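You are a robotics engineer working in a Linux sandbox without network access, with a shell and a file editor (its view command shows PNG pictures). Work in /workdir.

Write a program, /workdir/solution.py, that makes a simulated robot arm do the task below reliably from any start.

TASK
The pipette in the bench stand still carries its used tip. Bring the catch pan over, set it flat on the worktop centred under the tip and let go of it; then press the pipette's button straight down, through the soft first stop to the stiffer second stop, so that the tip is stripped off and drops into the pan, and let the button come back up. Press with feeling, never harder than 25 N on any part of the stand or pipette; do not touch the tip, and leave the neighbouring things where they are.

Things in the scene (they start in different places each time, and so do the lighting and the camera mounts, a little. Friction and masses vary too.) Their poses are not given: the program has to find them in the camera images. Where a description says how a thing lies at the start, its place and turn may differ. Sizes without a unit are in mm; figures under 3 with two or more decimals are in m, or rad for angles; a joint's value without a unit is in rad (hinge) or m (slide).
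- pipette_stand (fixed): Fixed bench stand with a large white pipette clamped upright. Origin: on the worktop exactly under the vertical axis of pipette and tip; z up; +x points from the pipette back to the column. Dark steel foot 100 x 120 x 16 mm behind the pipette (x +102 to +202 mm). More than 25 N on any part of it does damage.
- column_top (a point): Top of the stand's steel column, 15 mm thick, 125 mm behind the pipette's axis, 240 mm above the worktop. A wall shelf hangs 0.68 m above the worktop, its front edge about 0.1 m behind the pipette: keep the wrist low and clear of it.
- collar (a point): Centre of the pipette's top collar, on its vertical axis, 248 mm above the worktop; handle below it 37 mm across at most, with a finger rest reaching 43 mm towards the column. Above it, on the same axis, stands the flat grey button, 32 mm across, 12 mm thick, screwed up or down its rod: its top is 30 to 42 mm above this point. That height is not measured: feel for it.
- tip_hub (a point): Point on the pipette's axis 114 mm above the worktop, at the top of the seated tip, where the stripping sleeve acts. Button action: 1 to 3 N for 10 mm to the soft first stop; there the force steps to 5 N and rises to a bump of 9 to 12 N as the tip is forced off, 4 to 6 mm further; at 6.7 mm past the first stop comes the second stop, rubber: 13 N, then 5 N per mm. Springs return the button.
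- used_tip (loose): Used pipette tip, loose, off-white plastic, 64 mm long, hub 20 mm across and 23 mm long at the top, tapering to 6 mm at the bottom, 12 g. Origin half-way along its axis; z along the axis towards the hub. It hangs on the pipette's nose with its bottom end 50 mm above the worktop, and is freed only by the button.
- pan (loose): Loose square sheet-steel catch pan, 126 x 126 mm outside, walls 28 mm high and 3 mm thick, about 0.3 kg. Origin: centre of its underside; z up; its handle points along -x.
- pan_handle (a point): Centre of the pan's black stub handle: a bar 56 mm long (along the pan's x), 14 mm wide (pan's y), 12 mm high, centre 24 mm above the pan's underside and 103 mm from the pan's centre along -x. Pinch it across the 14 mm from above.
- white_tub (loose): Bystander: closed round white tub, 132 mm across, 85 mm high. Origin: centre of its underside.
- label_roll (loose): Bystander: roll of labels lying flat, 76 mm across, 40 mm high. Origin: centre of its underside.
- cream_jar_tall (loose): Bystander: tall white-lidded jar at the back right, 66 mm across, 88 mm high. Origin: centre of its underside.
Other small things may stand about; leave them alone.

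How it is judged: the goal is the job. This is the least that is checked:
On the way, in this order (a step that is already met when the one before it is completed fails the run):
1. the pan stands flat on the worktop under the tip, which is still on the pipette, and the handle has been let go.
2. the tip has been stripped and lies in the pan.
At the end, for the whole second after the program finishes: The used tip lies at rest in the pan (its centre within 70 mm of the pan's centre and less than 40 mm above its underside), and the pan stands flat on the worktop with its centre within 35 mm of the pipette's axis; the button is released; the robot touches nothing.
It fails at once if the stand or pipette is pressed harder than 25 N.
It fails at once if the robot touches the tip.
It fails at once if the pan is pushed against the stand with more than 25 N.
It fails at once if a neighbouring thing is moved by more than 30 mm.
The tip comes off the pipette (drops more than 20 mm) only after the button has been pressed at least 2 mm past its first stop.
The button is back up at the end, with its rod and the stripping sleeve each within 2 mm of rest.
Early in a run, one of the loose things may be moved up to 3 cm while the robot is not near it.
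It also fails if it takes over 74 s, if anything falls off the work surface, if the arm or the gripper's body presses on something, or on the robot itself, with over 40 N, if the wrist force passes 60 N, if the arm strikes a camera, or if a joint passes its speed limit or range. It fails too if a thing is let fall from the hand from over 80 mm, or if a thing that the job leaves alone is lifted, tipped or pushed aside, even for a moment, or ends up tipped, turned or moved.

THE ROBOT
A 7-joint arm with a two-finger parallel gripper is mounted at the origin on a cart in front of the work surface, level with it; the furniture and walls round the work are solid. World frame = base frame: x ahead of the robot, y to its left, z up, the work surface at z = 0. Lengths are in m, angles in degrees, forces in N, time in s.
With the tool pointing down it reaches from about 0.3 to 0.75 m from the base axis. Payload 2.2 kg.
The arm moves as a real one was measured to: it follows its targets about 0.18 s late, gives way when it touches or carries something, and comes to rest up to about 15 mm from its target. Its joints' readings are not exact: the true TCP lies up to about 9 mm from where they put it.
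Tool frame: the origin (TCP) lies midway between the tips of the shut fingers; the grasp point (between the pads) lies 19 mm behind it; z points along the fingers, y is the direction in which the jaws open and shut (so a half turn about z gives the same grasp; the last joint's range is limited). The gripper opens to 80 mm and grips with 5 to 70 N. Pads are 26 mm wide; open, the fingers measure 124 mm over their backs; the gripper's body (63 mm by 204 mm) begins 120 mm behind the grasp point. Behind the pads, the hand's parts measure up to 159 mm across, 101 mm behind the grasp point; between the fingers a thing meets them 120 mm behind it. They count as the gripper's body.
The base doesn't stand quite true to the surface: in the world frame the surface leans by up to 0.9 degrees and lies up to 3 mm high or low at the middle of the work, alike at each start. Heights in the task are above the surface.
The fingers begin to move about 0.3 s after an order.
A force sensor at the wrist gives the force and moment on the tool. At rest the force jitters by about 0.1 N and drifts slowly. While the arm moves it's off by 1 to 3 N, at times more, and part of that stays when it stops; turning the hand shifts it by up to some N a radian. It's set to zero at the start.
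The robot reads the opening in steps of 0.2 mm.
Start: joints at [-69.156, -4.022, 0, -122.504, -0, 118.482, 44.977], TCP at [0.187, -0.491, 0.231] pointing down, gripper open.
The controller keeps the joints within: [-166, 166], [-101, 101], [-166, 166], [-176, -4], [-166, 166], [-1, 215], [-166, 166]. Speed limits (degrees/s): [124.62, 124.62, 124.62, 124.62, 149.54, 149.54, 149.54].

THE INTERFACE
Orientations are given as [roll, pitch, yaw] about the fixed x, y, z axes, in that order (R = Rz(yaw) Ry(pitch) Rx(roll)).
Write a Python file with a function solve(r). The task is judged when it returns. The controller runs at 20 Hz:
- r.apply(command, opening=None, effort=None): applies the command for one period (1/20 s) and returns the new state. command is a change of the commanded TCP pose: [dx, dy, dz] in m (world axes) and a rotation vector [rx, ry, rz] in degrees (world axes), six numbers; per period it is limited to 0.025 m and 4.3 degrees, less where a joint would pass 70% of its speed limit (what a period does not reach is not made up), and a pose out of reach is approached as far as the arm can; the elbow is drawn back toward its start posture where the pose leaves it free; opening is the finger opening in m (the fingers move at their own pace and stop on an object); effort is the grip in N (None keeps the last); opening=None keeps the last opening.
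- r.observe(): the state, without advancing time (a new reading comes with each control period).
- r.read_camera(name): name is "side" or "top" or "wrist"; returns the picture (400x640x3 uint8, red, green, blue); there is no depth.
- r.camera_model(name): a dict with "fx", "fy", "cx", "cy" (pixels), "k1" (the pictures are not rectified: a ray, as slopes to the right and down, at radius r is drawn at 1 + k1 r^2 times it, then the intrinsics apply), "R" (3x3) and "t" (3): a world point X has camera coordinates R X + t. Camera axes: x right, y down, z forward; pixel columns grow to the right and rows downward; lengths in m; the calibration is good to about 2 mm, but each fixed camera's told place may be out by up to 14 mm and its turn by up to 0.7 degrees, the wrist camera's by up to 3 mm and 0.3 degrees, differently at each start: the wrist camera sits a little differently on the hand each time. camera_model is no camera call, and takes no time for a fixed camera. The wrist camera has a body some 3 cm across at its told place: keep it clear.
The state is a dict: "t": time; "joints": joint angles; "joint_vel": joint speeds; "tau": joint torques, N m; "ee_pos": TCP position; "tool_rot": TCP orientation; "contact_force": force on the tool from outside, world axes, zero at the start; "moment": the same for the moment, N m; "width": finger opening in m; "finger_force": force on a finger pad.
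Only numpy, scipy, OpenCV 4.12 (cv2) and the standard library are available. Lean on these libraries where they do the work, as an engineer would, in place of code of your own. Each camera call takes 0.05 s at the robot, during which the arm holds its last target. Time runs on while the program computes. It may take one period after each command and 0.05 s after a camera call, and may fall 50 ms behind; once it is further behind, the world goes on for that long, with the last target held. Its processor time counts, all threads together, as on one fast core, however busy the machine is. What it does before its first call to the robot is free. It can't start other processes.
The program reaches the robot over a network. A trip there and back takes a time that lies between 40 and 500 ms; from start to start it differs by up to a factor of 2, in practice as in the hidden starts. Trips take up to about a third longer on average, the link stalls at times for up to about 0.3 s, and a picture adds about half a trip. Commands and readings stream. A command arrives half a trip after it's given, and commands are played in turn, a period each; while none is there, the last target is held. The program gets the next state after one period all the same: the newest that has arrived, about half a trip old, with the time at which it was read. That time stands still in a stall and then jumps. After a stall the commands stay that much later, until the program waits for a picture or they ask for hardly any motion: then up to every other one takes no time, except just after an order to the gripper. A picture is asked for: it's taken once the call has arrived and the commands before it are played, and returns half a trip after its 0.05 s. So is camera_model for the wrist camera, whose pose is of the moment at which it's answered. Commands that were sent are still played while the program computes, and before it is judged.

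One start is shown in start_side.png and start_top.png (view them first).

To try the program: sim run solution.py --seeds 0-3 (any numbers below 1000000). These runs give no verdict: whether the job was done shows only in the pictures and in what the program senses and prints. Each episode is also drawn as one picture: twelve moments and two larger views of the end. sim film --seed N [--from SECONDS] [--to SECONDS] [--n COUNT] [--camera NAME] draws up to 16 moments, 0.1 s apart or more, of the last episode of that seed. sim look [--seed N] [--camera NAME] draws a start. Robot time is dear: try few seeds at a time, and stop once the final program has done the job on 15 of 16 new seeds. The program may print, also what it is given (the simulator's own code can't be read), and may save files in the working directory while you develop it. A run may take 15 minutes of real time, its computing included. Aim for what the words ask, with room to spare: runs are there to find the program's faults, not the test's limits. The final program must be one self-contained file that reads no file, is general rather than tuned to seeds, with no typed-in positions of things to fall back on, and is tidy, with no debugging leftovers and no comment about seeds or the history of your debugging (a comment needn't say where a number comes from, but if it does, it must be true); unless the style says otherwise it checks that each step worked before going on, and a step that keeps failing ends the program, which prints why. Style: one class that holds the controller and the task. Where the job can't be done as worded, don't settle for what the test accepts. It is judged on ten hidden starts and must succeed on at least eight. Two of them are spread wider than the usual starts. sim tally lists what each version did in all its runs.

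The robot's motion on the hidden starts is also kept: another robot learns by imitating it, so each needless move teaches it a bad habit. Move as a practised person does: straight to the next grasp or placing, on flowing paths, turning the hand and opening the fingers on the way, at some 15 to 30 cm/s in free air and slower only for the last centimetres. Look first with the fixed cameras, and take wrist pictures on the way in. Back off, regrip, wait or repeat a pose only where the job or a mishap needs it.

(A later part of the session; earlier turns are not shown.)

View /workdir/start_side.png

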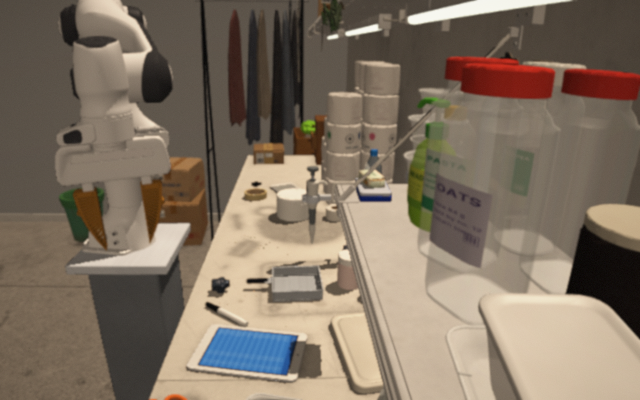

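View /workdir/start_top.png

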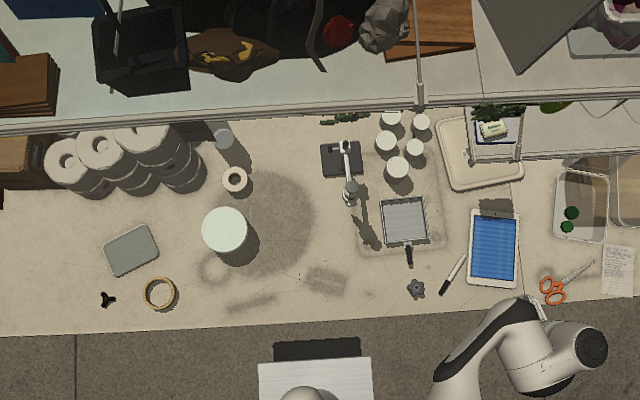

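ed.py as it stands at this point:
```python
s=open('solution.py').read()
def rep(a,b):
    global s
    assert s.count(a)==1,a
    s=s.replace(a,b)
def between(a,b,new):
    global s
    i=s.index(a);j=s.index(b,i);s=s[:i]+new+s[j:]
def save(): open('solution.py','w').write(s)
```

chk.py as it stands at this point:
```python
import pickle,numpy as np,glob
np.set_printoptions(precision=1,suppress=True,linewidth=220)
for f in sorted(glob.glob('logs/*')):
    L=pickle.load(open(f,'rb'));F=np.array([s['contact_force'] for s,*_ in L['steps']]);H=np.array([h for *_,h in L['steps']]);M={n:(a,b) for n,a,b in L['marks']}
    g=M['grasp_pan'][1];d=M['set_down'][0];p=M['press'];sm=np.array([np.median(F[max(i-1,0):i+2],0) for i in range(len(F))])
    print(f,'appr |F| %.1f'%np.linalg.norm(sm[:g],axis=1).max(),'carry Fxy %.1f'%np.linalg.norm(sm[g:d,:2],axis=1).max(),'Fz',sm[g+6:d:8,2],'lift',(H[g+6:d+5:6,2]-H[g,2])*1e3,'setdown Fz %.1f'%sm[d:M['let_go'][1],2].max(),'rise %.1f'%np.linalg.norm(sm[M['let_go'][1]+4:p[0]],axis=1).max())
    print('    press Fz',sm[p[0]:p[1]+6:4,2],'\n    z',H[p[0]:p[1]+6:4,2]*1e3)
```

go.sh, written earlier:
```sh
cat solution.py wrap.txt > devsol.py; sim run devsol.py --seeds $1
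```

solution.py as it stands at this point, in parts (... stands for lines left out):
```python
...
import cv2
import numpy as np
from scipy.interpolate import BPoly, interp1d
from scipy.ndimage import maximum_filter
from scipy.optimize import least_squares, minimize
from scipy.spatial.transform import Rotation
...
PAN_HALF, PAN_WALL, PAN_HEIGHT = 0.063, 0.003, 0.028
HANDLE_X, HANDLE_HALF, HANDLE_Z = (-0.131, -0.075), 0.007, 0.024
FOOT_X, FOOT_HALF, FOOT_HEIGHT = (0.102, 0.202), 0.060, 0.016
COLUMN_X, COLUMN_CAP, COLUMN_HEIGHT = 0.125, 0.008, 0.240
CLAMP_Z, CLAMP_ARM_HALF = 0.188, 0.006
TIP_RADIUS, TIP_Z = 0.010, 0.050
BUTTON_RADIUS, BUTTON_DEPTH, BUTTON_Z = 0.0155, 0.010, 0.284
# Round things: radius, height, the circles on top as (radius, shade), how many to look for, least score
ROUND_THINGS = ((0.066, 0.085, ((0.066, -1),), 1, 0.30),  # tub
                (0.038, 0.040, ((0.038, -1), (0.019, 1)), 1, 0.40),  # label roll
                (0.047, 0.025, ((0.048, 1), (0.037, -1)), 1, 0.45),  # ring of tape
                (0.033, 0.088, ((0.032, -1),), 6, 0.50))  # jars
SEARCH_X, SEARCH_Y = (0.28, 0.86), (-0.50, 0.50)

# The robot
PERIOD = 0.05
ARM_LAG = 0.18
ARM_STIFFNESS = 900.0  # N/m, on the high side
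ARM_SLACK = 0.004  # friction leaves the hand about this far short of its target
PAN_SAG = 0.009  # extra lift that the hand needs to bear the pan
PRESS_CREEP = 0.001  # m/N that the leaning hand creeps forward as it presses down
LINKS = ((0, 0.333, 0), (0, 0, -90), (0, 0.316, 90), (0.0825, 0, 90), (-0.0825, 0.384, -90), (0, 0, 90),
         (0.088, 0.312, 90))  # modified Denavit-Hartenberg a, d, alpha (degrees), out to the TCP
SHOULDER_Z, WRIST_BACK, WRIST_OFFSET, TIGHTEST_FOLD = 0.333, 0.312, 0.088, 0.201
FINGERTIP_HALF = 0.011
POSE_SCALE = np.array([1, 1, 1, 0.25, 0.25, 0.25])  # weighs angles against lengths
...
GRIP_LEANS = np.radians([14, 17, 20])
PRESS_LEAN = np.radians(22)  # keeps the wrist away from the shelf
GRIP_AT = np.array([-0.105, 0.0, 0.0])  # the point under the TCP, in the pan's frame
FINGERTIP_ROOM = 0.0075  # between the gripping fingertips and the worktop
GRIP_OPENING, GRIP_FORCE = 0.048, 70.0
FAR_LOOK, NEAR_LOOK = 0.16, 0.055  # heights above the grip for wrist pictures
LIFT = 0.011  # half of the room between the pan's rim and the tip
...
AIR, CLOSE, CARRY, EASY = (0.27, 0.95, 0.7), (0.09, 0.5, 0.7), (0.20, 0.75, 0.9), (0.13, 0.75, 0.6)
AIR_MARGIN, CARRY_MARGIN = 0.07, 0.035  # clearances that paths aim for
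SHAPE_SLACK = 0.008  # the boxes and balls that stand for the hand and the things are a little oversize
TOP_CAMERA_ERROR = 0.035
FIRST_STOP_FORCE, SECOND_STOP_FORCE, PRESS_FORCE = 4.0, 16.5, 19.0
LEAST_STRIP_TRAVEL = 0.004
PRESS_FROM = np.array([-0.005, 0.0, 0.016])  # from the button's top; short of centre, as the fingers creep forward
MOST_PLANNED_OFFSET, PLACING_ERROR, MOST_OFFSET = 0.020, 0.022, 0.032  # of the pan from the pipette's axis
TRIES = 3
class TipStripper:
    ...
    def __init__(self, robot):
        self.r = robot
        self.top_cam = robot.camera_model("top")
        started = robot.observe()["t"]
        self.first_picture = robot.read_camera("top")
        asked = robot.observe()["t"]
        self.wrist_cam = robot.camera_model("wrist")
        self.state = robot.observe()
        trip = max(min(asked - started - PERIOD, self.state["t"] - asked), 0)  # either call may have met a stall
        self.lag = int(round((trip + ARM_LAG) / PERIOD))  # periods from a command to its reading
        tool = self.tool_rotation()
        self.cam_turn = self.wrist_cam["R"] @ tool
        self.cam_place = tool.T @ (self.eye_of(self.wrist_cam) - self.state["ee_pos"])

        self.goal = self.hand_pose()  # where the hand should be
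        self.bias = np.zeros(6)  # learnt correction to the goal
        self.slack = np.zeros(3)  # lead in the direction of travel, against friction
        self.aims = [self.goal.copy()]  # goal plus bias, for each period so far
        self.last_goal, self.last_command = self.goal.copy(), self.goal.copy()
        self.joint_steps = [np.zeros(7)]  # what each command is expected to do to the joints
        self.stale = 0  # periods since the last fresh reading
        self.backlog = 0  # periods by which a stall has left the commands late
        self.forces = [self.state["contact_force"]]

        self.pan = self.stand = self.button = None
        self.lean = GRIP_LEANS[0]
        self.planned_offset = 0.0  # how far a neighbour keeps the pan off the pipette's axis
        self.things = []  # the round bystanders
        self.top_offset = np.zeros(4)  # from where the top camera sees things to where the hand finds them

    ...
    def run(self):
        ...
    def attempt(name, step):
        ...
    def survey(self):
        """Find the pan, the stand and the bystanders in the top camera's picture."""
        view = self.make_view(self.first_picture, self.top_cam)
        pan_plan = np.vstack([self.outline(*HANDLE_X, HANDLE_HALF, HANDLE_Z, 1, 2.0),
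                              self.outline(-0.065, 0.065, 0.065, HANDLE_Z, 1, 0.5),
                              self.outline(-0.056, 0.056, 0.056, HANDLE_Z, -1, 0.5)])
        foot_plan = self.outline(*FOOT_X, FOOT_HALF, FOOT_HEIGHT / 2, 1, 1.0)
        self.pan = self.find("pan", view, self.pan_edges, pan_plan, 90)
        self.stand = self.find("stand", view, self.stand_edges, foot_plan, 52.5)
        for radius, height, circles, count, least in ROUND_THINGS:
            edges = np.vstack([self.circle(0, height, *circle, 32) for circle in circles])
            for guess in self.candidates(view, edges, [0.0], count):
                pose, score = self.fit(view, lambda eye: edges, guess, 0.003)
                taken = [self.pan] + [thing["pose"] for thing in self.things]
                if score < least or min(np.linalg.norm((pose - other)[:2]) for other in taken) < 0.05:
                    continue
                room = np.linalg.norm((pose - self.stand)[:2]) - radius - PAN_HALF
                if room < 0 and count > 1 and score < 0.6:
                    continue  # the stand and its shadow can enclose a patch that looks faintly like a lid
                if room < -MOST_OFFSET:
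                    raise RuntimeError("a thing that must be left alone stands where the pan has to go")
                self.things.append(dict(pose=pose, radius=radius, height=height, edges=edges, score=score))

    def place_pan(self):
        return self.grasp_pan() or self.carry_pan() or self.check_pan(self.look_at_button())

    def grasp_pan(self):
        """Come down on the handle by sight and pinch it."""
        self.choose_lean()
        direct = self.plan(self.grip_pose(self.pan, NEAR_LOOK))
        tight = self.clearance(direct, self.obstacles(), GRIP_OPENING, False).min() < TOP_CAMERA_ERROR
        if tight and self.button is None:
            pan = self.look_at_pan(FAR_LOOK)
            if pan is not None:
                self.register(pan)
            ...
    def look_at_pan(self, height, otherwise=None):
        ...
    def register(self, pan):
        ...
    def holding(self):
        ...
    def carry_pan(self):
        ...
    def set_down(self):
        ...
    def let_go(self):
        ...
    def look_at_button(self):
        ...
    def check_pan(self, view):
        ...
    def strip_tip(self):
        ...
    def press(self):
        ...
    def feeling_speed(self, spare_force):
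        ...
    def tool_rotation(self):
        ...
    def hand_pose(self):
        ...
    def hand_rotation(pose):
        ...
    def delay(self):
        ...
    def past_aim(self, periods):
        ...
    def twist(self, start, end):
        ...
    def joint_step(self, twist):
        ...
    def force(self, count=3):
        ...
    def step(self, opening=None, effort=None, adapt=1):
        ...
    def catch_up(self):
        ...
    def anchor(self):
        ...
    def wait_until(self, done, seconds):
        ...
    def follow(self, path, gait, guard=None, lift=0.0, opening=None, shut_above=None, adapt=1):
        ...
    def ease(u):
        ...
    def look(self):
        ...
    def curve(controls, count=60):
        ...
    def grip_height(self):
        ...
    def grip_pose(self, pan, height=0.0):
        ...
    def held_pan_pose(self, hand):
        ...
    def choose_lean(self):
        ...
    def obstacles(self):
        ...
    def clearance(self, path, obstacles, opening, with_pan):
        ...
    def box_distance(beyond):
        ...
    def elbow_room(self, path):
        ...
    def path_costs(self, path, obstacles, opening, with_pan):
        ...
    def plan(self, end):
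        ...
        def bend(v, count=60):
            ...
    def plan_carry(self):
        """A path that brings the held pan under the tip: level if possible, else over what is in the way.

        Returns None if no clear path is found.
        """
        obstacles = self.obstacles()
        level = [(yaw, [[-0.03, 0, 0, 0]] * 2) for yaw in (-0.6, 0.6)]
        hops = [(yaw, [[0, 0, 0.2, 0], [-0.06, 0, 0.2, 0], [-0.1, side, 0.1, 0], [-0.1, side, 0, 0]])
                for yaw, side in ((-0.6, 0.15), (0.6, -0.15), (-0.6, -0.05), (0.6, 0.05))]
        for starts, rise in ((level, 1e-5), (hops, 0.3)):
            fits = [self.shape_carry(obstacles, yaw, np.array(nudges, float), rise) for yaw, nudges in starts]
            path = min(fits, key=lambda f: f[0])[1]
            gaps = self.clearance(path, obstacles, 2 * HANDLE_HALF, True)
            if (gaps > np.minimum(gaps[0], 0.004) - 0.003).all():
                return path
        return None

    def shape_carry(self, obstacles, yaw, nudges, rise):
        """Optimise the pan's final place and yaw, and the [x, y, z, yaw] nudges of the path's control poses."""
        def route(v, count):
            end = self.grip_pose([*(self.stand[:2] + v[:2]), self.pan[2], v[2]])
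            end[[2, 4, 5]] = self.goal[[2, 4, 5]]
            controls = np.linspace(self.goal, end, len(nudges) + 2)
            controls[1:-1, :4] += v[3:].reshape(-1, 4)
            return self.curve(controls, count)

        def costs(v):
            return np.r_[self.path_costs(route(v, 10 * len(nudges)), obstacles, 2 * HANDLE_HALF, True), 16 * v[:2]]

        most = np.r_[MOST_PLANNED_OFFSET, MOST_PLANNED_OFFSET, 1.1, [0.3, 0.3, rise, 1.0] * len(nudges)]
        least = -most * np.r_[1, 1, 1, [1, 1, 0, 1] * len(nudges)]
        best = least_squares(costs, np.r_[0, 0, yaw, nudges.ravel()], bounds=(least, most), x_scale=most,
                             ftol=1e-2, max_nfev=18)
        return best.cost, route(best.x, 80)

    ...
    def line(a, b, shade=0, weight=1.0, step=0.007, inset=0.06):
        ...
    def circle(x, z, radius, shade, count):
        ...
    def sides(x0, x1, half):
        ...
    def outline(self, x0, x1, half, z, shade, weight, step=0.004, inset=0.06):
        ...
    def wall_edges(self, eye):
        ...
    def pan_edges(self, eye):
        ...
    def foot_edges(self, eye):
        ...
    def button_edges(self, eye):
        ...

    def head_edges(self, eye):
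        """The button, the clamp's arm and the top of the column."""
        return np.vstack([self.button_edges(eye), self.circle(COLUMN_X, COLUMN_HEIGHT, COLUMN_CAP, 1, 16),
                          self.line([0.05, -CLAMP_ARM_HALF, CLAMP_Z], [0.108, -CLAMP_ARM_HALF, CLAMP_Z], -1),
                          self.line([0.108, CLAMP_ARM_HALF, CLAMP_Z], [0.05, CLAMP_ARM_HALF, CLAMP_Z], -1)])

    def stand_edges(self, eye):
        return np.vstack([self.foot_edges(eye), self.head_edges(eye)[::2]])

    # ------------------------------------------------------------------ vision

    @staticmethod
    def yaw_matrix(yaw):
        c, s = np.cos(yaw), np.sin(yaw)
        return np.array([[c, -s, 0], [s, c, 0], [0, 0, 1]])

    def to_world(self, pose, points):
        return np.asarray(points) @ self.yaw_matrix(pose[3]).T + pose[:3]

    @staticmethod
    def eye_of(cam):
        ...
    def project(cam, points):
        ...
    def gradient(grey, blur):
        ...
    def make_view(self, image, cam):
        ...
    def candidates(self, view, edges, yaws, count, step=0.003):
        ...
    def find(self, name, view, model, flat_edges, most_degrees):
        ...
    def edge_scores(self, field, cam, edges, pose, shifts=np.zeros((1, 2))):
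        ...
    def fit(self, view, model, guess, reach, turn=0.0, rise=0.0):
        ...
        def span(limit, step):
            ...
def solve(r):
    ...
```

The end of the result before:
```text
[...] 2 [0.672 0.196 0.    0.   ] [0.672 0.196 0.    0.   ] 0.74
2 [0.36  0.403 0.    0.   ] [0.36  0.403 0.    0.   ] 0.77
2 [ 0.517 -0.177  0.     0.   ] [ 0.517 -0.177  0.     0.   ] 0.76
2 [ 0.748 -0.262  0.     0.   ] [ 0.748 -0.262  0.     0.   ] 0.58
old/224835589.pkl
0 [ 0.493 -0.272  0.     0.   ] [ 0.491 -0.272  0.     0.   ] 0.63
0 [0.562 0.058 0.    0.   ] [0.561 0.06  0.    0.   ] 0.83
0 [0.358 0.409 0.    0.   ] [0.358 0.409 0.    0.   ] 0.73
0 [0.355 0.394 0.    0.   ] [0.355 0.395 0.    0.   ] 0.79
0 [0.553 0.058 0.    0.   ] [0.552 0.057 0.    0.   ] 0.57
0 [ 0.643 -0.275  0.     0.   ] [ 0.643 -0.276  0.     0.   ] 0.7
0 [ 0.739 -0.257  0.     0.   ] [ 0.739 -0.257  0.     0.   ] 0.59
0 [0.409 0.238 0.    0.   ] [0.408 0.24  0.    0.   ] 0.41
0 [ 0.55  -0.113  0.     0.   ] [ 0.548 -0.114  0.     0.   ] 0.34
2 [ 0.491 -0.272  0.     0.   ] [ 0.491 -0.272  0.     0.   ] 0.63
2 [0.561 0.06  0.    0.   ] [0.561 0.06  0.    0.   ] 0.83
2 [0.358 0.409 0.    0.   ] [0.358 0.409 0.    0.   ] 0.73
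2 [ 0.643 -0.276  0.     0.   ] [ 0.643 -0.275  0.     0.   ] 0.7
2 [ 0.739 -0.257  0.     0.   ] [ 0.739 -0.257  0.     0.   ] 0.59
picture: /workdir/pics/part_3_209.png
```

```bash
cd /workdir && cat > c1.py <<'E'
import pickle,numpy as np,cv2
from solution import *
T=pickle.load(open('tops.pkl','rb'));I=[]
x,y=np.meshgrid(np.arange(.80,.22,-.002),np.arange(.62,-.62,-.002),indexing='ij')
for k,(im,m) in T.items():
    g=TipStripper.project(m,np.dstack([x,y,0*x+.015])).astype(np.float32);I.append(cv2.remap(im[...,::-1],g,None,cv2.INTER_LINEAR))
I=np.array(I);pickle.dump(I,open('plans.pkl','wb'))
rows=[np.hstack([I.mean(0),I.min(0),I[209]]).astype(np.uint8)]+[np.hstack(I[a:a+3]) for a in (0,3,6)]
cv2.imwrite('m.png',np.vstack(rows))
E
python3 c1.py
```

View /workdir/m.png

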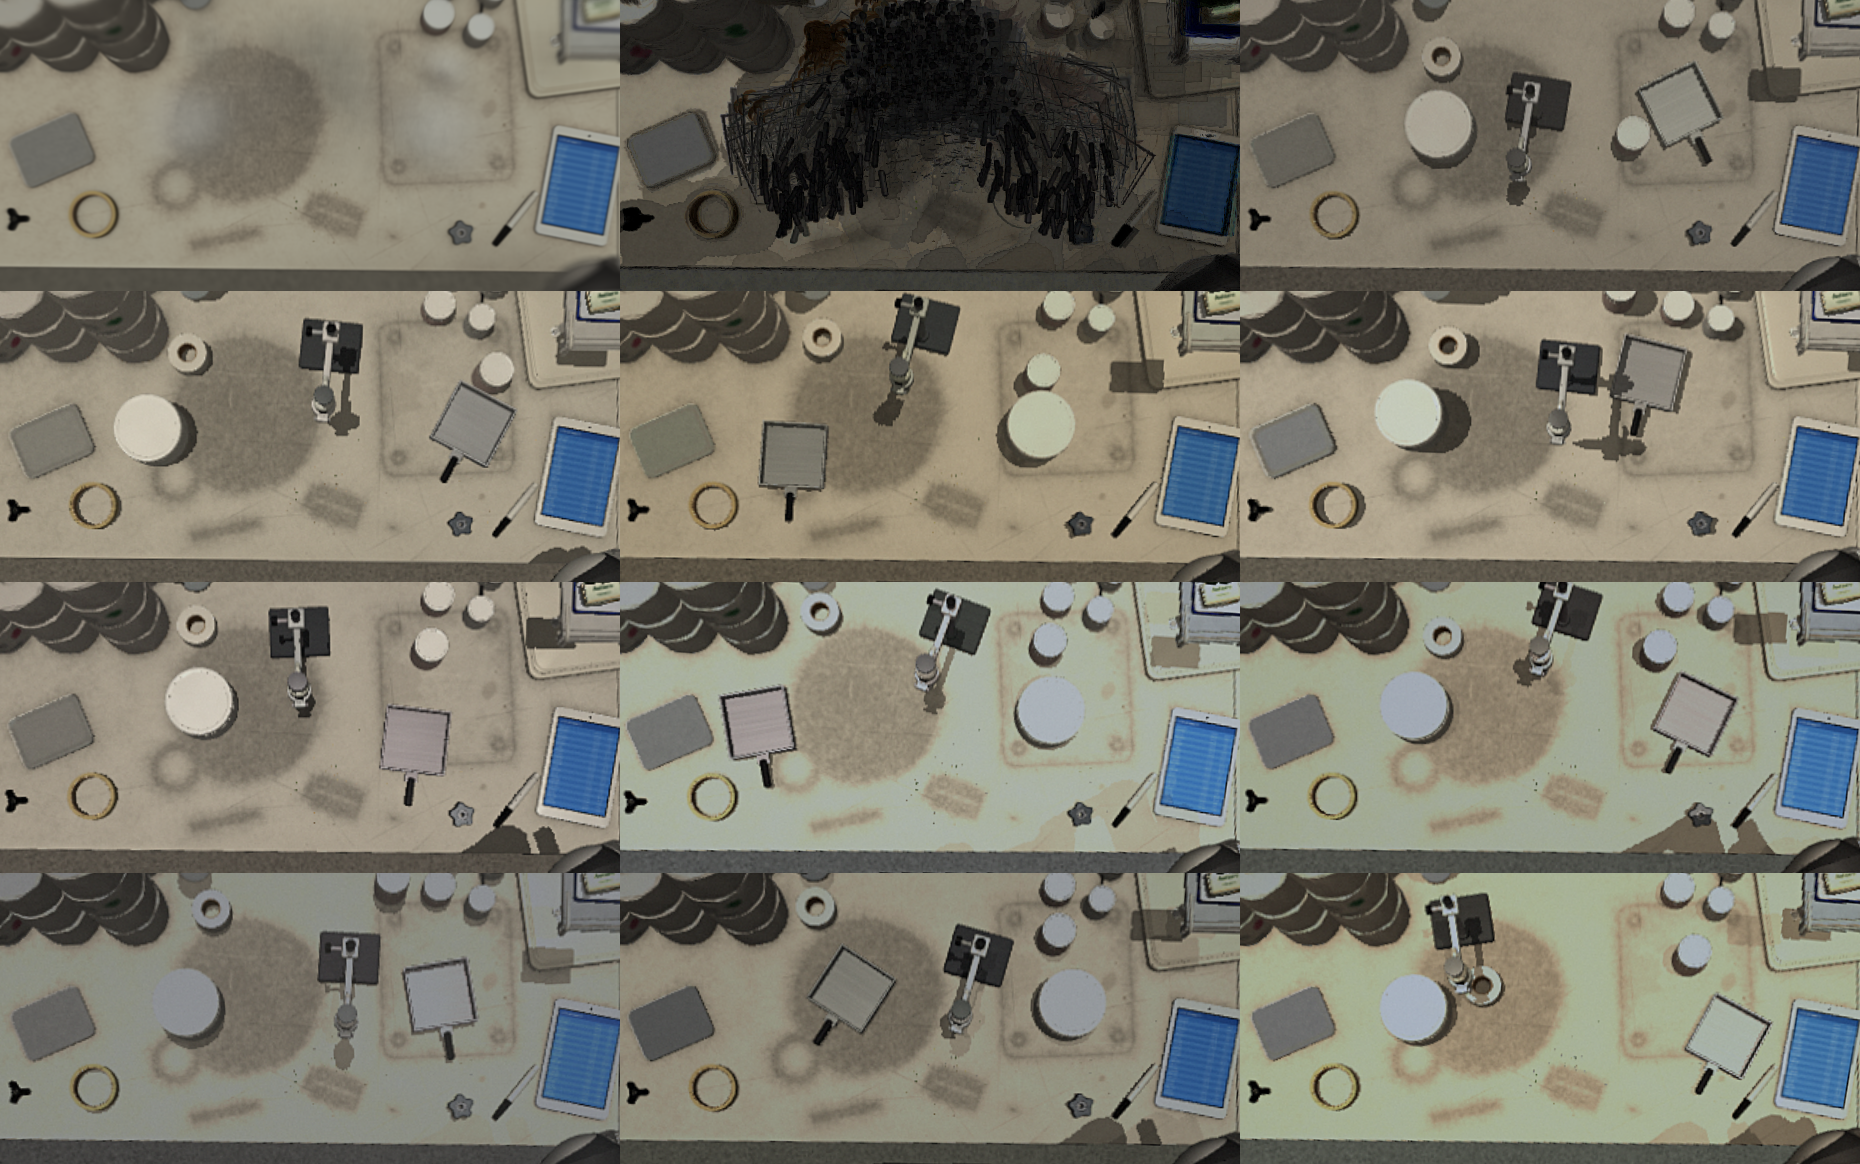

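```bash
cd /workdir && cat > c2.py <<'E'
exec(open('t3.py').read().split('log,pics')[0])
np.set_printoptions(precision=3,suppress=True)
for rad,z in ((.021,.025),(.023,.025)):
  A=[];B=[];W=[]
  for s in T:
    j=TipStripper(R(s));v=j.make_view(j.first_picture,j.top_cam);e=j.circle(0,z,rad,1,32)
    F=[j.fit(v,lambda eye:e,g,.003) for g in j.candidates(v,e,[0.],4)]
    k=[f for f in F if np.linalg.norm(f[0][:2]-[.34,-.3])<.025]
    A.append(k[0][1] if k else 0);B+=[(s,f[1],*f[0][:2]) for f in F if np.linalg.norm(f[0][:2]-[.34,-.3])>=.025]
    if k:W.append(k[0][0])
  A=np.array(A);B=np.array(B);print(rad,np.mean(W,0),np.percentile(A[A>0],[0,2,10,50]),np.where(A==0)[0],np.percentile(B[:,1],[50,75,90,99]))
P_=pickle.load(open('plans.pkl','rb'))
ks=list(np.argsort(A)[:48]);cv2.imwrite('m.png',np.vstack([np.hstack([cv2.putText(cv2.resize(P_[k][190:275,415:505],None,fx=1.7,fy=1.7,interpolation=cv2.INTER_CUBIC),'%d %.2f'%(k,A[k]),(2,14),0,.5,(0,0,255)) for k in ks[a:a+12]]) for a in range(0,48,12)]))
E
OPENBLAS_NUM_THREADS=1 python3 c2.py
```

View /workdir/m.png

```text
0.021 [ 0.336 -0.298  0.     0.   ] [0.337 0.385 0.435 0.532] [  0   2   3   5   6   7   8   9  10  12  13  15  16  17  19  20  21  22
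  24  26  27  28  31  32  34  35  39  40  42  44  46  47  48  49  51  53
  54  55  57  58  61  62  63  64  66  70  73  75  80  82  83  84  88  89
  92  93  95  96  98  99 100 101 102 104 105 107 108 109 111 113 114 115
 116 117 119 120 129 130 131 136 137 138 139 142 144 145 146 147 148 150
 153 159 161 164 165 166 167 169 171 175 176 178 179 182 185 186 188 190
 194 195 196 197 200 201 202 208 209 210 212 213 214 215 217 219 220 222
 224 225 228 232 235 236 238 239 240 242 243 244 246 249 251 252 253 254
 255] [0.589 0.748 0.797 0.826]
0.023 [ 0.335 -0.299  0.     0.   ] [0.448 0.497 0.538 0.652] [  8  10  13  15  16  19  20  26  31  35  40  42  44  51  57  58  61  63
  70  73  75  82  83  89  93  95  99 101 107 109 111 115 117 119 130 137
 138 148 153 179 190 208 210 213 215 217 232 236 242 243 244 246 252 255] [0.56  0.616 0.648 0.684]
```

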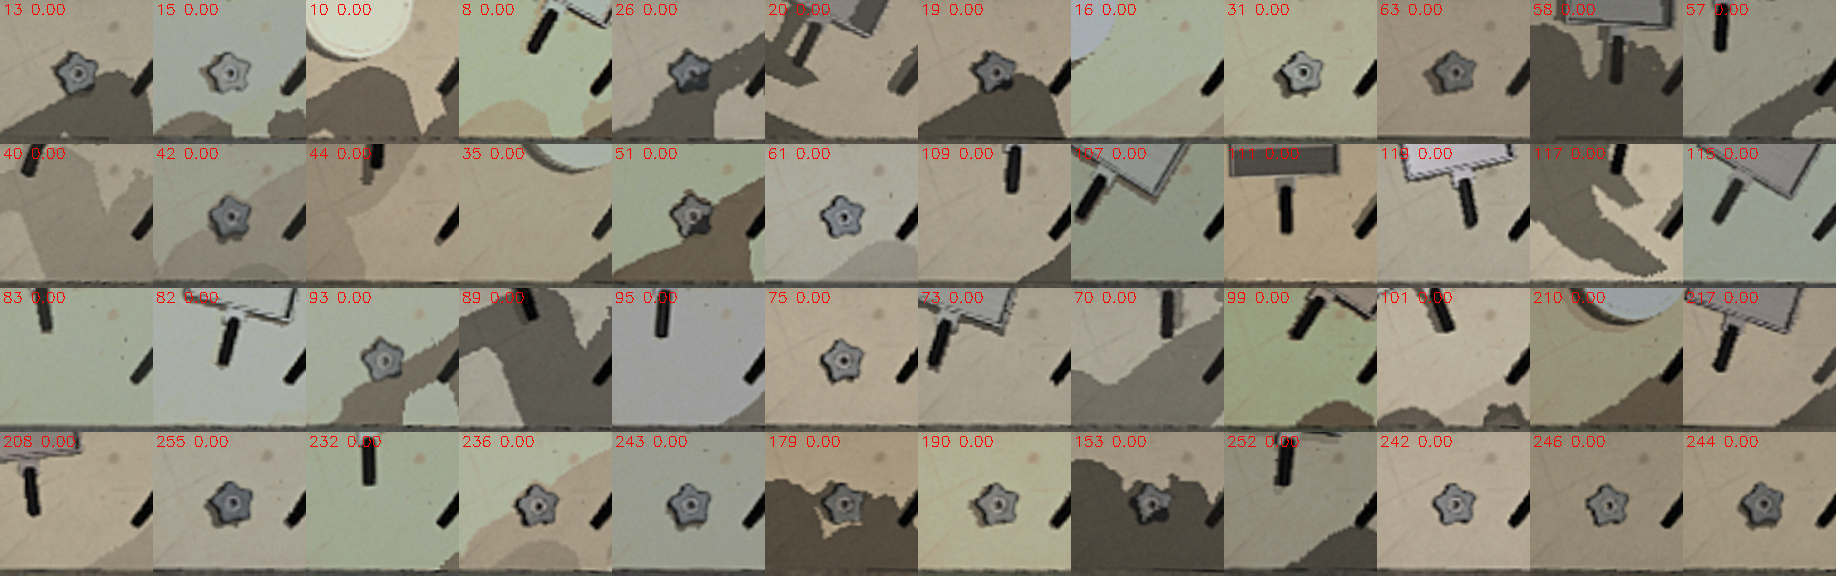

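```bash
cd /workdir && cat > c2.py <<'E'
exec(open('t3.py').read().split('log,pics')[0])
import multiprocessing as mp
np.set_printoptions(precision=3,suppress=True,linewidth=200)
S=pickle.load(open('surv.pkl','rb'))
def star(r0,a,z,n=40):
    t=np.linspace(0,2*np.pi,n,endpoint=False);r=r0+a*np.cos(5*t);p=np.c_[r*np.cos(t),r*np.sin(t),z+0*t]
    d=np.roll(p,-1,0)-np.roll(p,1,0);return np.c_[p,d/np.linalg.norm(d,axis=1,keepdims=True),np.ones((n,2))]
def go(a):
  rad,am=a;A=[];B=[];W=[]
  for s in S:
    j=TipStripper(R(s));v=j.make_view(j.first_picture,j.top_cam);e=star(rad,am,.025)
    F=[j.fit(v,lambda eye:e,g,.003,turn=.15) for g in j.candidates(v,e,np.radians([0,18,36,54]),6)]
    k=[f for f in F if np.linalg.norm(f[0][:2]-[.34,-.3])<.025]
    taken=[S[s][0],S[s][1]]+[t['pose'] for t in S[s][2]]
    A.append(k[0][1] if k else 0);B+=[(s,f[1],*f[0][:2]) for f in F if np.linalg.norm(f[0][:2]-[.34,-.3])>=.025 and min(np.linalg.norm((f[0]-t)[:2]) for t in taken)>.05]
  A=np.array(A);B=np.array(B);print(a,np.sort(A[A>0])[:12],np.median(A),(A==0).sum(),np.percentile(B[:,1],[50,75,90,99]));return A,B
with mp.Pool() as p:O=p.map(go,[(.0225,.002),(.0225,.003),(.024,.002),(.024,.003)])
pickle.dump(O,open('K.pkl','wb'))
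for A,B in O[:4]:print(B[np.argsort(-B[:,1])[:10]].T)
E
OPENBLAS_NUM_THREADS=1 python3 c2.py
```

```text
(0.024, 0.003) [0.477 0.582 0.606 0.643 0.653 0.667 0.669 0.677 0.678 0.68  0.697 0.698] 0.7985659837722778 30 [0.494 0.529 0.568 0.638]
(0.0225, 0.002) [0.512 0.525 0.529 0.53  0.531 0.545 0.545 0.551 0.559 0.56  0.562 0.565] 0.7330686450004578 38 [0.524 0.556 0.589 0.657]
(0.0225, 0.003) [0.512 0.514 0.532 0.534 0.545 0.546 0.557 0.564 0.572 0.574 0.574 0.576] 0.7359232306480408 43 [0.512 0.537 0.572 0.644]
(0.024, 0.002) [0.483 0.583 0.634 0.655 0.656 0.673 0.688 0.688 0.689 0.7   0.708 0.71 ] 0.7937462329864502 31 [0.503 0.54  0.578 0.647]
[[103.    111.    119.     33.    246.     77.    189.    135.    207.     31.   ]
 [  0.692   0.691   0.682   0.682   0.667   0.665   0.665   0.664   0.66    0.658]
 [  0.562   0.617   0.667   0.667   0.555   0.583   0.334   0.619   0.797   0.792]
 [ -0.144  -0.134  -0.122   0.117   0.08    0.066  -0.372  -0.152  -0.327  -0.341]]
[[  0.    189.    189.    119.     33.    111.    103.    208.    195.    108.   ]
 [  0.672   0.666   0.661   0.659   0.657   0.657   0.653   0.651   0.648   0.645]
 [  0.664   0.334   0.708   0.666   0.666   0.617   0.562   0.585   0.626   0.564]
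 [ -0.074  -0.373  -0.071  -0.122   0.117  -0.134  -0.144   0.071  -0.015  -0.107]]
[[103.     77.    207.    195.     30.     31.     94.    223.    131.     48.   ]
 [  0.718   0.714   0.706   0.677   0.668   0.662   0.658   0.656   0.649   0.647]
 [  0.563   0.583   0.797   0.627   0.795   0.711   0.595   0.788   0.702   0.703]
 [ -0.144   0.065  -0.327  -0.016  -0.325  -0.312  -0.072  -0.319  -0.325  -0.322]]
[[195.    207.     77.    103.     30.      0.    202.    208.    177.    247.   ]
 [  0.7     0.694   0.687   0.671   0.657   0.654   0.643   0.642   0.641   0.639]
 [  0.627   0.796   0.583   0.563   0.795   0.664   0.61    0.584   0.342   0.589]
 [ -0.016  -0.327   0.066  -0.144  -0.325  -0.074  -0.072   0.07   -0.271   0.242]]
```

```bash
cd /workdir && python3 - <<'E'
from ed import *
rep('''SEARCH_X, SEARCH_Y''','''KNOB_RADIUS, KNOB_LOBE, KNOB_HEIGHT = 0.024, 0.003, 0.035  # a loose five-lobed knob
SEARCH_X, SEARCH_Y''')
rep('''                self.things.append(dict(pose=pose, radius=radius, height=height, edges=edges, score=score))
''','''                self.things.append(dict(pose=pose, radius=radius, height=height, edges=edges, score=score))
        self.survey_knob(view)

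    def survey_knob(self, view):
        """Add the knob to the bystanders, if it is there. Dark patches round the pan and the stand do not count."""
        edges = self.knob_edges()
        fits = [self.fit(view, lambda eye: edges, guess, 0.003, turn=0.15)
                for guess in self.candidates(view, edges, np.radians([0, 18, 36, 54]), 5)
                if min(np.linalg.norm((guess - other)[:2]) for other in (self.pan, self.stand)) > 0.15]
        pose, score = max(fits, key=lambda f: f[1], default=(None, 0))
        if score > 0.58:
            self.things.append(dict(pose=pose, radius=KNOB_RADIUS + KNOB_LOBE, height=KNOB_HEIGHT, edges=edges,
                                    score=score))
''')
rep('''    def stand_edges(self, eye):
        return np.vstack([self.foot_edges(eye), self.head_edges(eye)[::2]])
''','''    def stand_edges(self, eye):
        return np.vstack([self.foot_edges(eye), self.head_edges(eye)[::2]])

    def knob_edges(self):
        edges = self.circle(0, 0.7 * KNOB_HEIGHT, 1.0, 1, 40)
        edges[:, :2] *= KNOB_RADIUS + KNOB_LOBE * np.cos(5 * np.arctan2(edges[:, 1:2], edges[:, :1]))
        along = np.roll(edges[:, :3], -1, 0) - np.roll(edges[:, :3], 1, 0)
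        edges[:, 3:6] = along / np.linalg.norm(along, axis=1, keepdims=True)
        return edges
''')
rep("# the round bystanders","# the bystanders")
save()
E
cat > c3.py <<'E'
exec(open('t3.py').read().split('log,pics')[0])
import multiprocessing as mp
np.set_printoptions(precision=0,suppress=True,linewidth=200)
def w(c,r):return [.8-.002*r,.62-.002*c]
def poly(pts,h):
    P_=np.array([w(*p) for p in pts]);o=np.vstack([np.linspace(a,b,15) for a,b in zip(P_,np.roll(P_,-1,0))]);return np.c_[o,0*o[:,0],0*o[:,0]+h,0*o[:,0]+.002]
CL=dict(pen=poly([(494,241),(499,245),(537,197),(533,195)],.014),tab=poly([(556,127),(620,133),(606,246),(535,232)],.012),slab=poly([(11,146),(76,113),(95,156),(27,187)],.02),
 tray=poly([(518,0),(528,98),(620,88),(620,0)],.03),stack=poly([(0,50),(40,72),(140,72),(168,40),(168,0),(0,0)],.2),knob=np.array([[.335,-.299,0,.035,.027]]),j1=np.array([[*w(438,14),0,.088,.025]]),j2=np.array([[*w(481,27),0,.088,.022]]))
def one(s):
    j=TipStripper(R(s));t=time.process_time()
    try:
        j.survey();t1=time.process_time()-t;g=j.choose_lean();j.goal=j.grip_pose(j.pan);c=j.plan_carry()
    except RuntimeError as e:return s,str(e)
    if c is None:return s,'noway'
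    kn=[t for t in j.things if t['height']==KNOB_HEIGHT];d={}
    for n,p in CL.items():
        b=np.c_[p[:,:2],p[:,3]-p[:,4]/2,p[:,4]];G=j.clearance(c,(b,p),.014,True);d[n]=round(1e3*G.min())
        if n in('pen','tab','slab'):d[n+'0']=round(1e3*G[0].min())
    if not kn or np.linalg.norm(kn[0]['pose'][:2]-[.335,-.3])>.03:d['knob']=None
    return s,t1,[(k['pose'][:2]*1e3,round(k['score'],2)) for k in kn],d,round(1e3*np.ptp(c[:,2])),round(1e3*j.clearance(c,j.obstacles(),.014,True).min()),round(g*1e3),c,j.pan,j.stand,j.things
with mp.Pool() as p:O=p.map(one,list(T))
pickle.dump(O,open('C.pkl','wb'));pickle.dump({o[0]:o[-3:] for o in O if len(o)>2},open('surv.pkl','wb'))
for o in O:
    if len(o)==2:print(o);continue
    d=o[3]
    if (o[2] and d['knob'] is None) or min(v for v in d.values() if v is not None)<12 or o[4]>5 or o[5]<12:print(o[0],o[2] if d['knob'] is None else '',{k:v for k,v in d.items() if v is not None and v<20},'hop',*o[4:7])
print('no knob',[o[0] for o in O if len(o)>2 and o[3]['knob'] is None],np.mean([o[1] for o in O if len(o)>2]))
E
OPENBLAS_NUM_THREADS=1 python3 c3.py
```

```text
0  {} hop 0 3 34
(8, 'a thing that must be left alone stands where the pan has to go')
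13  {} hop 0 0 47
16 [] {} hop 0 7 119
20 [(array([630., 218.]), np.float64(0.59))] {} hop 0 29 201
21  {} hop 0 5 36
31  {} hop 0 5 47
34  {} hop 0 5 45
40 [] {} hop 0 2 134
56  {} hop 0 8 51
57 [] {} hop 0 10 165
65  {} hop 0 8 83
72  {} hop 0 1 47
82 [] {} hop 0 4 156
83 [] {} hop 0 0 127
90  {} hop 0 6 65
92  {} hop 0 3 158
101 [] {} hop 0 3 222
102  {} hop 0 9 50
103  {} hop 0 10 141
104  {} hop 0 2 127
106  {} hop 0 9 52
109 [] {} hop 0 1 156
114  {} hop 121 2 44
115 [] {} hop 0 7 163
116  {} hop 0 11 114
119 [] {} hop 0 6 162
125  {} hop 0 8 119
126  {'knob': 17} hop 0 0 8
127  {} hop 0 2 30
130 [] {} hop 0 7 163
132  {} hop 0 -2 14
(135, 'noway')
137 [] {} hop 0 10 102
142  {'knob': 4} hop 0 3 94
150  {} hop 0 8 113
151  {} hop 0 10 64
152  {} hop 0 10 26
154  {} hop 0 -27 -27
(162, 'noway')
163  {} hop 0 6 86
166  {} hop 0 5 41
170  {} hop 0 7 37
173  {} hop 0 2 70
175  {} hop 0 9 114
177  {} hop 0 4 128
181  {} hop 0 -16 -16
183  {} hop 0 9 81
185  {} hop 0 11 71
195  {} hop 0 5 5
204  {'stack': 14} hop 0 9 123
209  {} hop 128 14 64
210 [] {} hop 0 0 156
215  {} hop 139 10 0
219  {} hop 0 5 135
225  {} hop 0 9 53
228  {} hop 0 10 46
237  {} hop 0 -30 -30
238  {} hop 0 10 49
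245  {} hop 0 5 30
(247, 'noway')
no knob [10, 16, 20, 35, 40, 44, 57, 58, 70, 73, 82, 83, 89, 95, 99, 101, 107, 109, 111, 115, 117, 119, 130, 137, 138, 179, 208, 210, 217, 232, 252] 0.41120016798015874
```

```bash
cd /workdir && cat > c4.py <<'E'
exec(open('t3.py').read().split('log,pics')[0])
np.set_printoptions(precision=0,suppress=True,linewidth=200)
for o in pickle.load(open('C.pkl','rb')):
    if len(o)==2 or o[5]>=8:continue
    j=TipStripper(R(o[0]));c,j.pan,j.stand,j.things=o[-4:];b,p=j.obstacles();G=j.clearance(c,(b,p),.014,True);i,k=np.unravel_index(G.argmin(),G.shape)
    ob=b[k] if k<len(b) else p[k-len(b)]
    print(o[0],o[5],'at',i,'ball' if k<len(b) else 'post',((np.r_[ob[:2],0]-j.stand[:3])@j.yaw_matrix(j.stand[3]))[:2]*1e3,ob[2:]*1e3,G.min(1)[::8]*1e3)
E
OPENBLAS_NUM_THREADS=1 python3 c4.py
```

```text
0 3 at 0 post [ 120. -320.] [ 0. 88. 33.] [ 3. 28. 44. 56. 66. 43. 34. 35. 33. 29.]
13 0 at 0 post [170. 205.] [ 0. 40. 38.] [-0. 33. 37. 40. 27. 29. 32. 33. 34. 33.]
16 7 at 79 post [  19. -130.] [ 0. 85. 66.] [87. 99. 89. 78. 70. 46. 30. 32. 31. 27.]
21 5 at 0 post [  84. -209.] [ 0. 88. 33.] [ 5. 23. 31. 31. 31. 35. 35. 35. 35. 26.]
31 5 at 0 post [109. 176.] [ 0. 40. 38.] [ 5. 27. 41. 45. 35. 35. 35. 35. 32. 31.]
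34 5 at 0 post [ 106. -432.] [ 0. 88. 33.] [  5.  26.  45.  75. 111.  95.  66.  43.  35.  29.]
40 2 at 0 post [ 232. -206.] [ 0. 88. 33.] [ 2. 28. 47. 40. 30. 39. 35. 27. 23. 22.]
72 1 at 0 post [ 136. -321.] [ 0. 88. 33.] [ 1. 26. 41. 56. 76. 65. 52. 35. 35. 26.]
82 4 at 0 post [  24. -326.] [ 0. 88. 33.] [ 4. 26. 36. 47. 65. 67. 38. 35. 35. 34.]
83 0 at 0 post [ 113. -122.] [ 0. 88. 33.] [-0. 24. 37. 35. 35. 34. 31. 33. 32. 25.]
90 6 at 0 post [  23. -112.] [ 0. 88. 33.] [ 6. 23. 29. 29. 26. 27. 31. 31. 31. 25.]
92 3 at 0 post [214. 279.] [ 0. 40. 38.] [ 3. 25. 47. 71. 72. 66. 35. 35. 31. 22.]
101 3 at 79 post [ 22. 112.] [ 0. 85. 66.] [67. 64. 67. 77. 91. 87. 62. 35. 35. 33.]
104 2 at 0 post [ 235. -189.] [ 0. 88. 33.] [ 2. 29. 34. 27. 37. 35. 35. 33. 26. 24.]
109 1 at 0 post [ 120. -357.] [ 0. 88. 33.] [ 1. 25. 40. 59. 83. 81. 64. 35. 35. 27.]
114 2 at 79 post [ -4. -77.] [ 0. 88. 33.] [48. 46. 26. 34. 44. 34. 15. 28. 30. 18.]
115 7 at 0 post [  -7. -389.] [ 0. 88. 33.] [  7.  29.  39.  48.  72. 104.  73.  36.  35.  35.]
119 6 at 0 post [  75. -249.] [ 0. 88. 33.] [ 6. 22. 31. 38. 49. 53. 35. 35. 35. 26.]
126 0 at 0 post [ 134. -283.] [ 0. 88. 33.] [-0. 24. 36. 41. 55. 74. 44. 35. 35. 19.]
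127 2 at 0 post [ -49. -383.] [ 0. 88. 33.] [ 2. 22. 34. 53. 83. 97. 63. 35. 35. 35.]
130 7 at 0 post [  23. -210.] [ 0. 88. 33.] [ 7. 24. 28. 27. 28. 37. 35. 35. 35. 32.]
132 -2 at 0 post [174. 168.] [ 0. 40. 38.] [-2. 23. 34. 27. 30. 33. 33. 33. 32. 30.]
142 3 at 45 post [-170. -206.] [ 0. 35. 27.] [69. 44. 27. 17.  7.  6.  3.  4.  9.  9.]
154 -27 at 0 ball [65. -0.] [182.  16.] [-27.  13.  31.  53.  59.  20.  35.  35.  30.  30.]
163 6 at 79 post [ 18. -90.] [ 0. 88. 33.] [33. 34. 32. 27. 27. 24. 24. 25. 25. 23.]
166 5 at 0 post [ 136. -129.] [ 0. 88. 33.] [ 5. 28. 35. 35. 35. 35. 35. 35. 31. 25.]
170 7 at 0 post [193. 105.] [ 0. 40. 38.] [ 7. 35. 29. 25. 29. 35. 35. 35. 33. 28.]
173 2 at 0 post [ 208. -330.] [ 0. 88. 33.] [ 2. 23. 33. 29. 29. 44. 45. 35. 33. 21.]
177 4 at 0 post [159. 381.] [ 0. 40. 38.] [ 4. 42. 78. 56. 45. 49. 35. 35. 29. 23.]
181 -16 at 0 ball [-20.   0.] [182.  16.] [-16.  27.  29.  35.  35.  35.  35.  34.  29.  28.]
195 5 at 0 ball [-20.   0.] [182.  16.] [ 5. 30. 31. 28. 32. 34. 33. 32. 30. 28.]
210 0 at 0 post [225. 371.] [ 0. 40. 38.] [ 0. 39. 71. 94. 84. 69. 33. 28. 33. 28.]
219 5 at 0 post [191. 174.] [ 0. 40. 38.] [ 5. 25. 40. 47. 47. 35. 35. 35. 29. 24.]
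237 -30 at 0 ball [-20.  -0.] [182.  16.] [-30.  32.  59.  48.  53.  62.  35.  35.  28.  26.]
245 5 at 0 post [ 150. -206.] [ 0. 88. 33.] [ 5. 25. 32. 31. 44. 35. 35. 30. 28. 25.]
```

```bash
cd /workdir && python3 - <<'E'
from ed import *
between("        for starts, rise in ((level","    def shape_carry",'''        fits = []
        for starts, rise in ((level, 1e-5), (hops, 0.3)):
            fits += [self.shape_carry(obstacles, yaw, np.array(nudges, float), rise) for yaw, nudges in starts]
            path = min(fits, key=lambda f: f[0])[1]
            gaps = self.clearance(path, obstacles, 2 * HANDLE_HALF, True)
            if (gaps > np.minimum(gaps[[0, -1]].min(0), CARRY_MARGIN / 2) - 0.003).all():
                break
        return path if (gaps > np.minimum(gaps[0], 0.004) - 0.003).all() else None

''')
rep("level if possible, else over","level if there is room, else over")
save()
E
OPENBLAS_NUM_THREADS=1 python3 c3.py | grep -v "hop 0 "; python3 c4.py | grep -v "at 0 "
```

```text
(8, 'a thing that must be left alone stands where the pan has to go')
114  {} hop 121 2 44
(135, 'noway')
142  {} hop 110 13 94
(162, 'noway')
209  {} hop 128 14 64
215  {} hop 139 10 0
(247, 'noway')
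no knob [10, 16, 20, 35, 40, 44, 57, 58, 70, 73, 82, 83, 89, 95, 99, 101, 107, 109, 111, 115, 117, 119, 130, 137, 138, 179, 208, 210, 217, 232, 252] 0.4003255148015874
16 7 at 79 post [  19. -130.] [ 0. 85. 66.] [87. 99. 89. 78. 70. 46. 30. 32. 31. 27.]
101 3 at 79 post [ 22. 112.] [ 0. 85. 66.] [67. 64. 67. 77. 91. 87. 62. 35. 35. 33.]
114 2 at 79 post [ -4. -77.] [ 0. 88. 33.] [48. 46. 26. 34. 44. 34. 15. 28. 30. 18.]
163 6 at 79 post [ 18. -90.] [ 0. 88. 33.] [33. 34. 32. 27. 27. 24. 24. 25. 25. 23.]
```

```bash
cd /workdir && mv logs/* old/; bash go.sh 209,142 && python3 chk.py; sim tally | tail -2
```

```text
seed 209: ran (21.81 s, 1.98 s of it while the program computed)
  peaks (forces smoothed over 0.04 s; joint_speed as a share of its limit): {'wrist_N': 16.95, 'joint_speed': 0.41}
  printed:
    lag 4
      fit 1 pan_edges [ 586.3 -259.5    3.4   28.2] d [ 0.4 15.   3.4  1.2] 0.56
      fit 2 wall_edges [ 585.4 -274.3    0.    26.4] d [-0.4  0.2  0.  -1.8] 0.64
      grasp_pan t 5.9 None [ 496.3 -312.1   13.1   28.4   14.2    0.1] w 11.0 [-0.8  0.4  0.2]
      set_down t 11.8 True [392.1 -47.1  11.8  61.5  14.4  -0.1] w 11.0 [-0.8 -0.9 -0.1]
      let_go t 12.3 None [394.3 -47.3  11.4  61.7  14.6  -0.3] w 22.8 [-0.4 -0.9  0. ]
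      fit 3 head_edges [441.4  48.3   3.4  -9.1] d [-1.1 -1.3  0.   1. ] 0.61
      fit 3 foot_edges [442.   39.3   3.4  -7.6] d [ 0.5 -9.   0.   1.5] 0.67
      fit 3 wall_edges [441.4  38.8   2.2  62.9] d [-3.2  2.5 -1.2  1.2] 0.42
      press t 18.7 None [450.6  49.3 275.1  29.   24.2  -0.1] w 0.4 [-4.   1.1 16.1]
    logs/225680167.pkl
seed 142: ran (22.59 s, 2.36 s of it while the program computed)
  peaks (forces smoothed over 0.04 s; joint_speed as a share of its limit): {'wrist_N': 17.34, 'joint_speed': 0.39}
  printed:
    lag 5
      fit 1 pan_edges [ 574.  -323.6    2.9   22.2] d [-14.9 -10.4   2.9   1.9] 0.64
      fit 2 wall_edges [ 566.  -306.     0.    20.3] d [-22.9   7.2   0.   -1.9] 0.67
      grasp_pan t 5.9 None [ 475.7 -364.1   13.3   22.3   14.     0. ] w 11.0 [-0.9 -0.4 -0.2]
      set_down t 11.7 True [ 386.8 -140.1   12.2   32.8   14.1   -0.1] w 11.0 [-2.4 -0.7  2.2]
      let_go t 12.2 None [ 391.  -140.6   11.8   32.5   14.3   -0.3] w 24.3 [-0.7 -0.8 -0.2]
      fit 3 head_edges [480.  -83.5   2.9   7. ] d [-2.   0.9  0.   0.9] 0.5
      fit 3 foot_edges [477.5 -94.5   2.9   9. ] d [ -2.4 -11.    0.    2. ] 0.63
      fit 3 wall_edges [476.4 -91.5  -0.   32.3] d [-0.9  3.7 -2.9 -0.1] 0.5
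      press t 19.1 None [488.8 -84.8 275.8  27.6  23.8  -0.2] w 0.4 [-3.7  1.3 16.5]
    logs/225683768.pkl
seed 142 drawn, picture: /workdir/pics/film_28_142.png
seed 209 drawn, picture: /workdir/pics/film_28_209.png
2 run
logs/225680167.pkl appr |F| 1.2 carry Fxy 2.2 Fz [-4.2 -4.9 -4.8 -3.5 -3.3 -3.9 -3.9 -4.2 -4. ] lift [  3.   14.7  45.9 107.9 145.1 147.5 128.8  92.4  50.7  20.1  12.   12.3] setdown Fz 2.8 rise 2.1
    press Fz [-0.5 -0.2  0.1 -0.   1.3  1.7  2.3  4.3  5.7  8.8  9.9 12.4 13.8 15.5 16.  16.3 15. ] 
    z [303.3 302.  300.9 297.5 293.3 290.4 287.  283.7 282.3 280.5 279.3 276.1 275.4 275.3 275.2 275.  275.5]
logs/225683768.pkl appr |F| 1.5 carry Fxy 2.6 Fz [-2.8 -4.9 -3.  -2.9 -2.9 -4.1 -3.9 -3.7] lift [  1.8  11.4  36.8  87.4 114.8 101.1  69.3  36.1  21.3  16.   13. ] setdown Fz 2.2 rise 2.1
    press Fz [-0.5 -0.2 -0.1 -0.1  1.4  1.9  2.2  4.3  5.6  8.1 10.5 12.  12.4 12.8 13.3 13.4 15.6 16.5 16.8] 
    z [306.9 303.8 303.3 299.  294.6 291.8 288.3 284.9 283.6 281.7 280.9 277.1 277.2 277.  276.7 276.7 276.1 275.8 275.8]
version 10, devsol.py: 2 runs, on seeds 142,209; peak wrist force 17 N, highest fall 31 mm, largest shift of a thing to be left alone 0 mm
The program as it stands hasn't run.
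```

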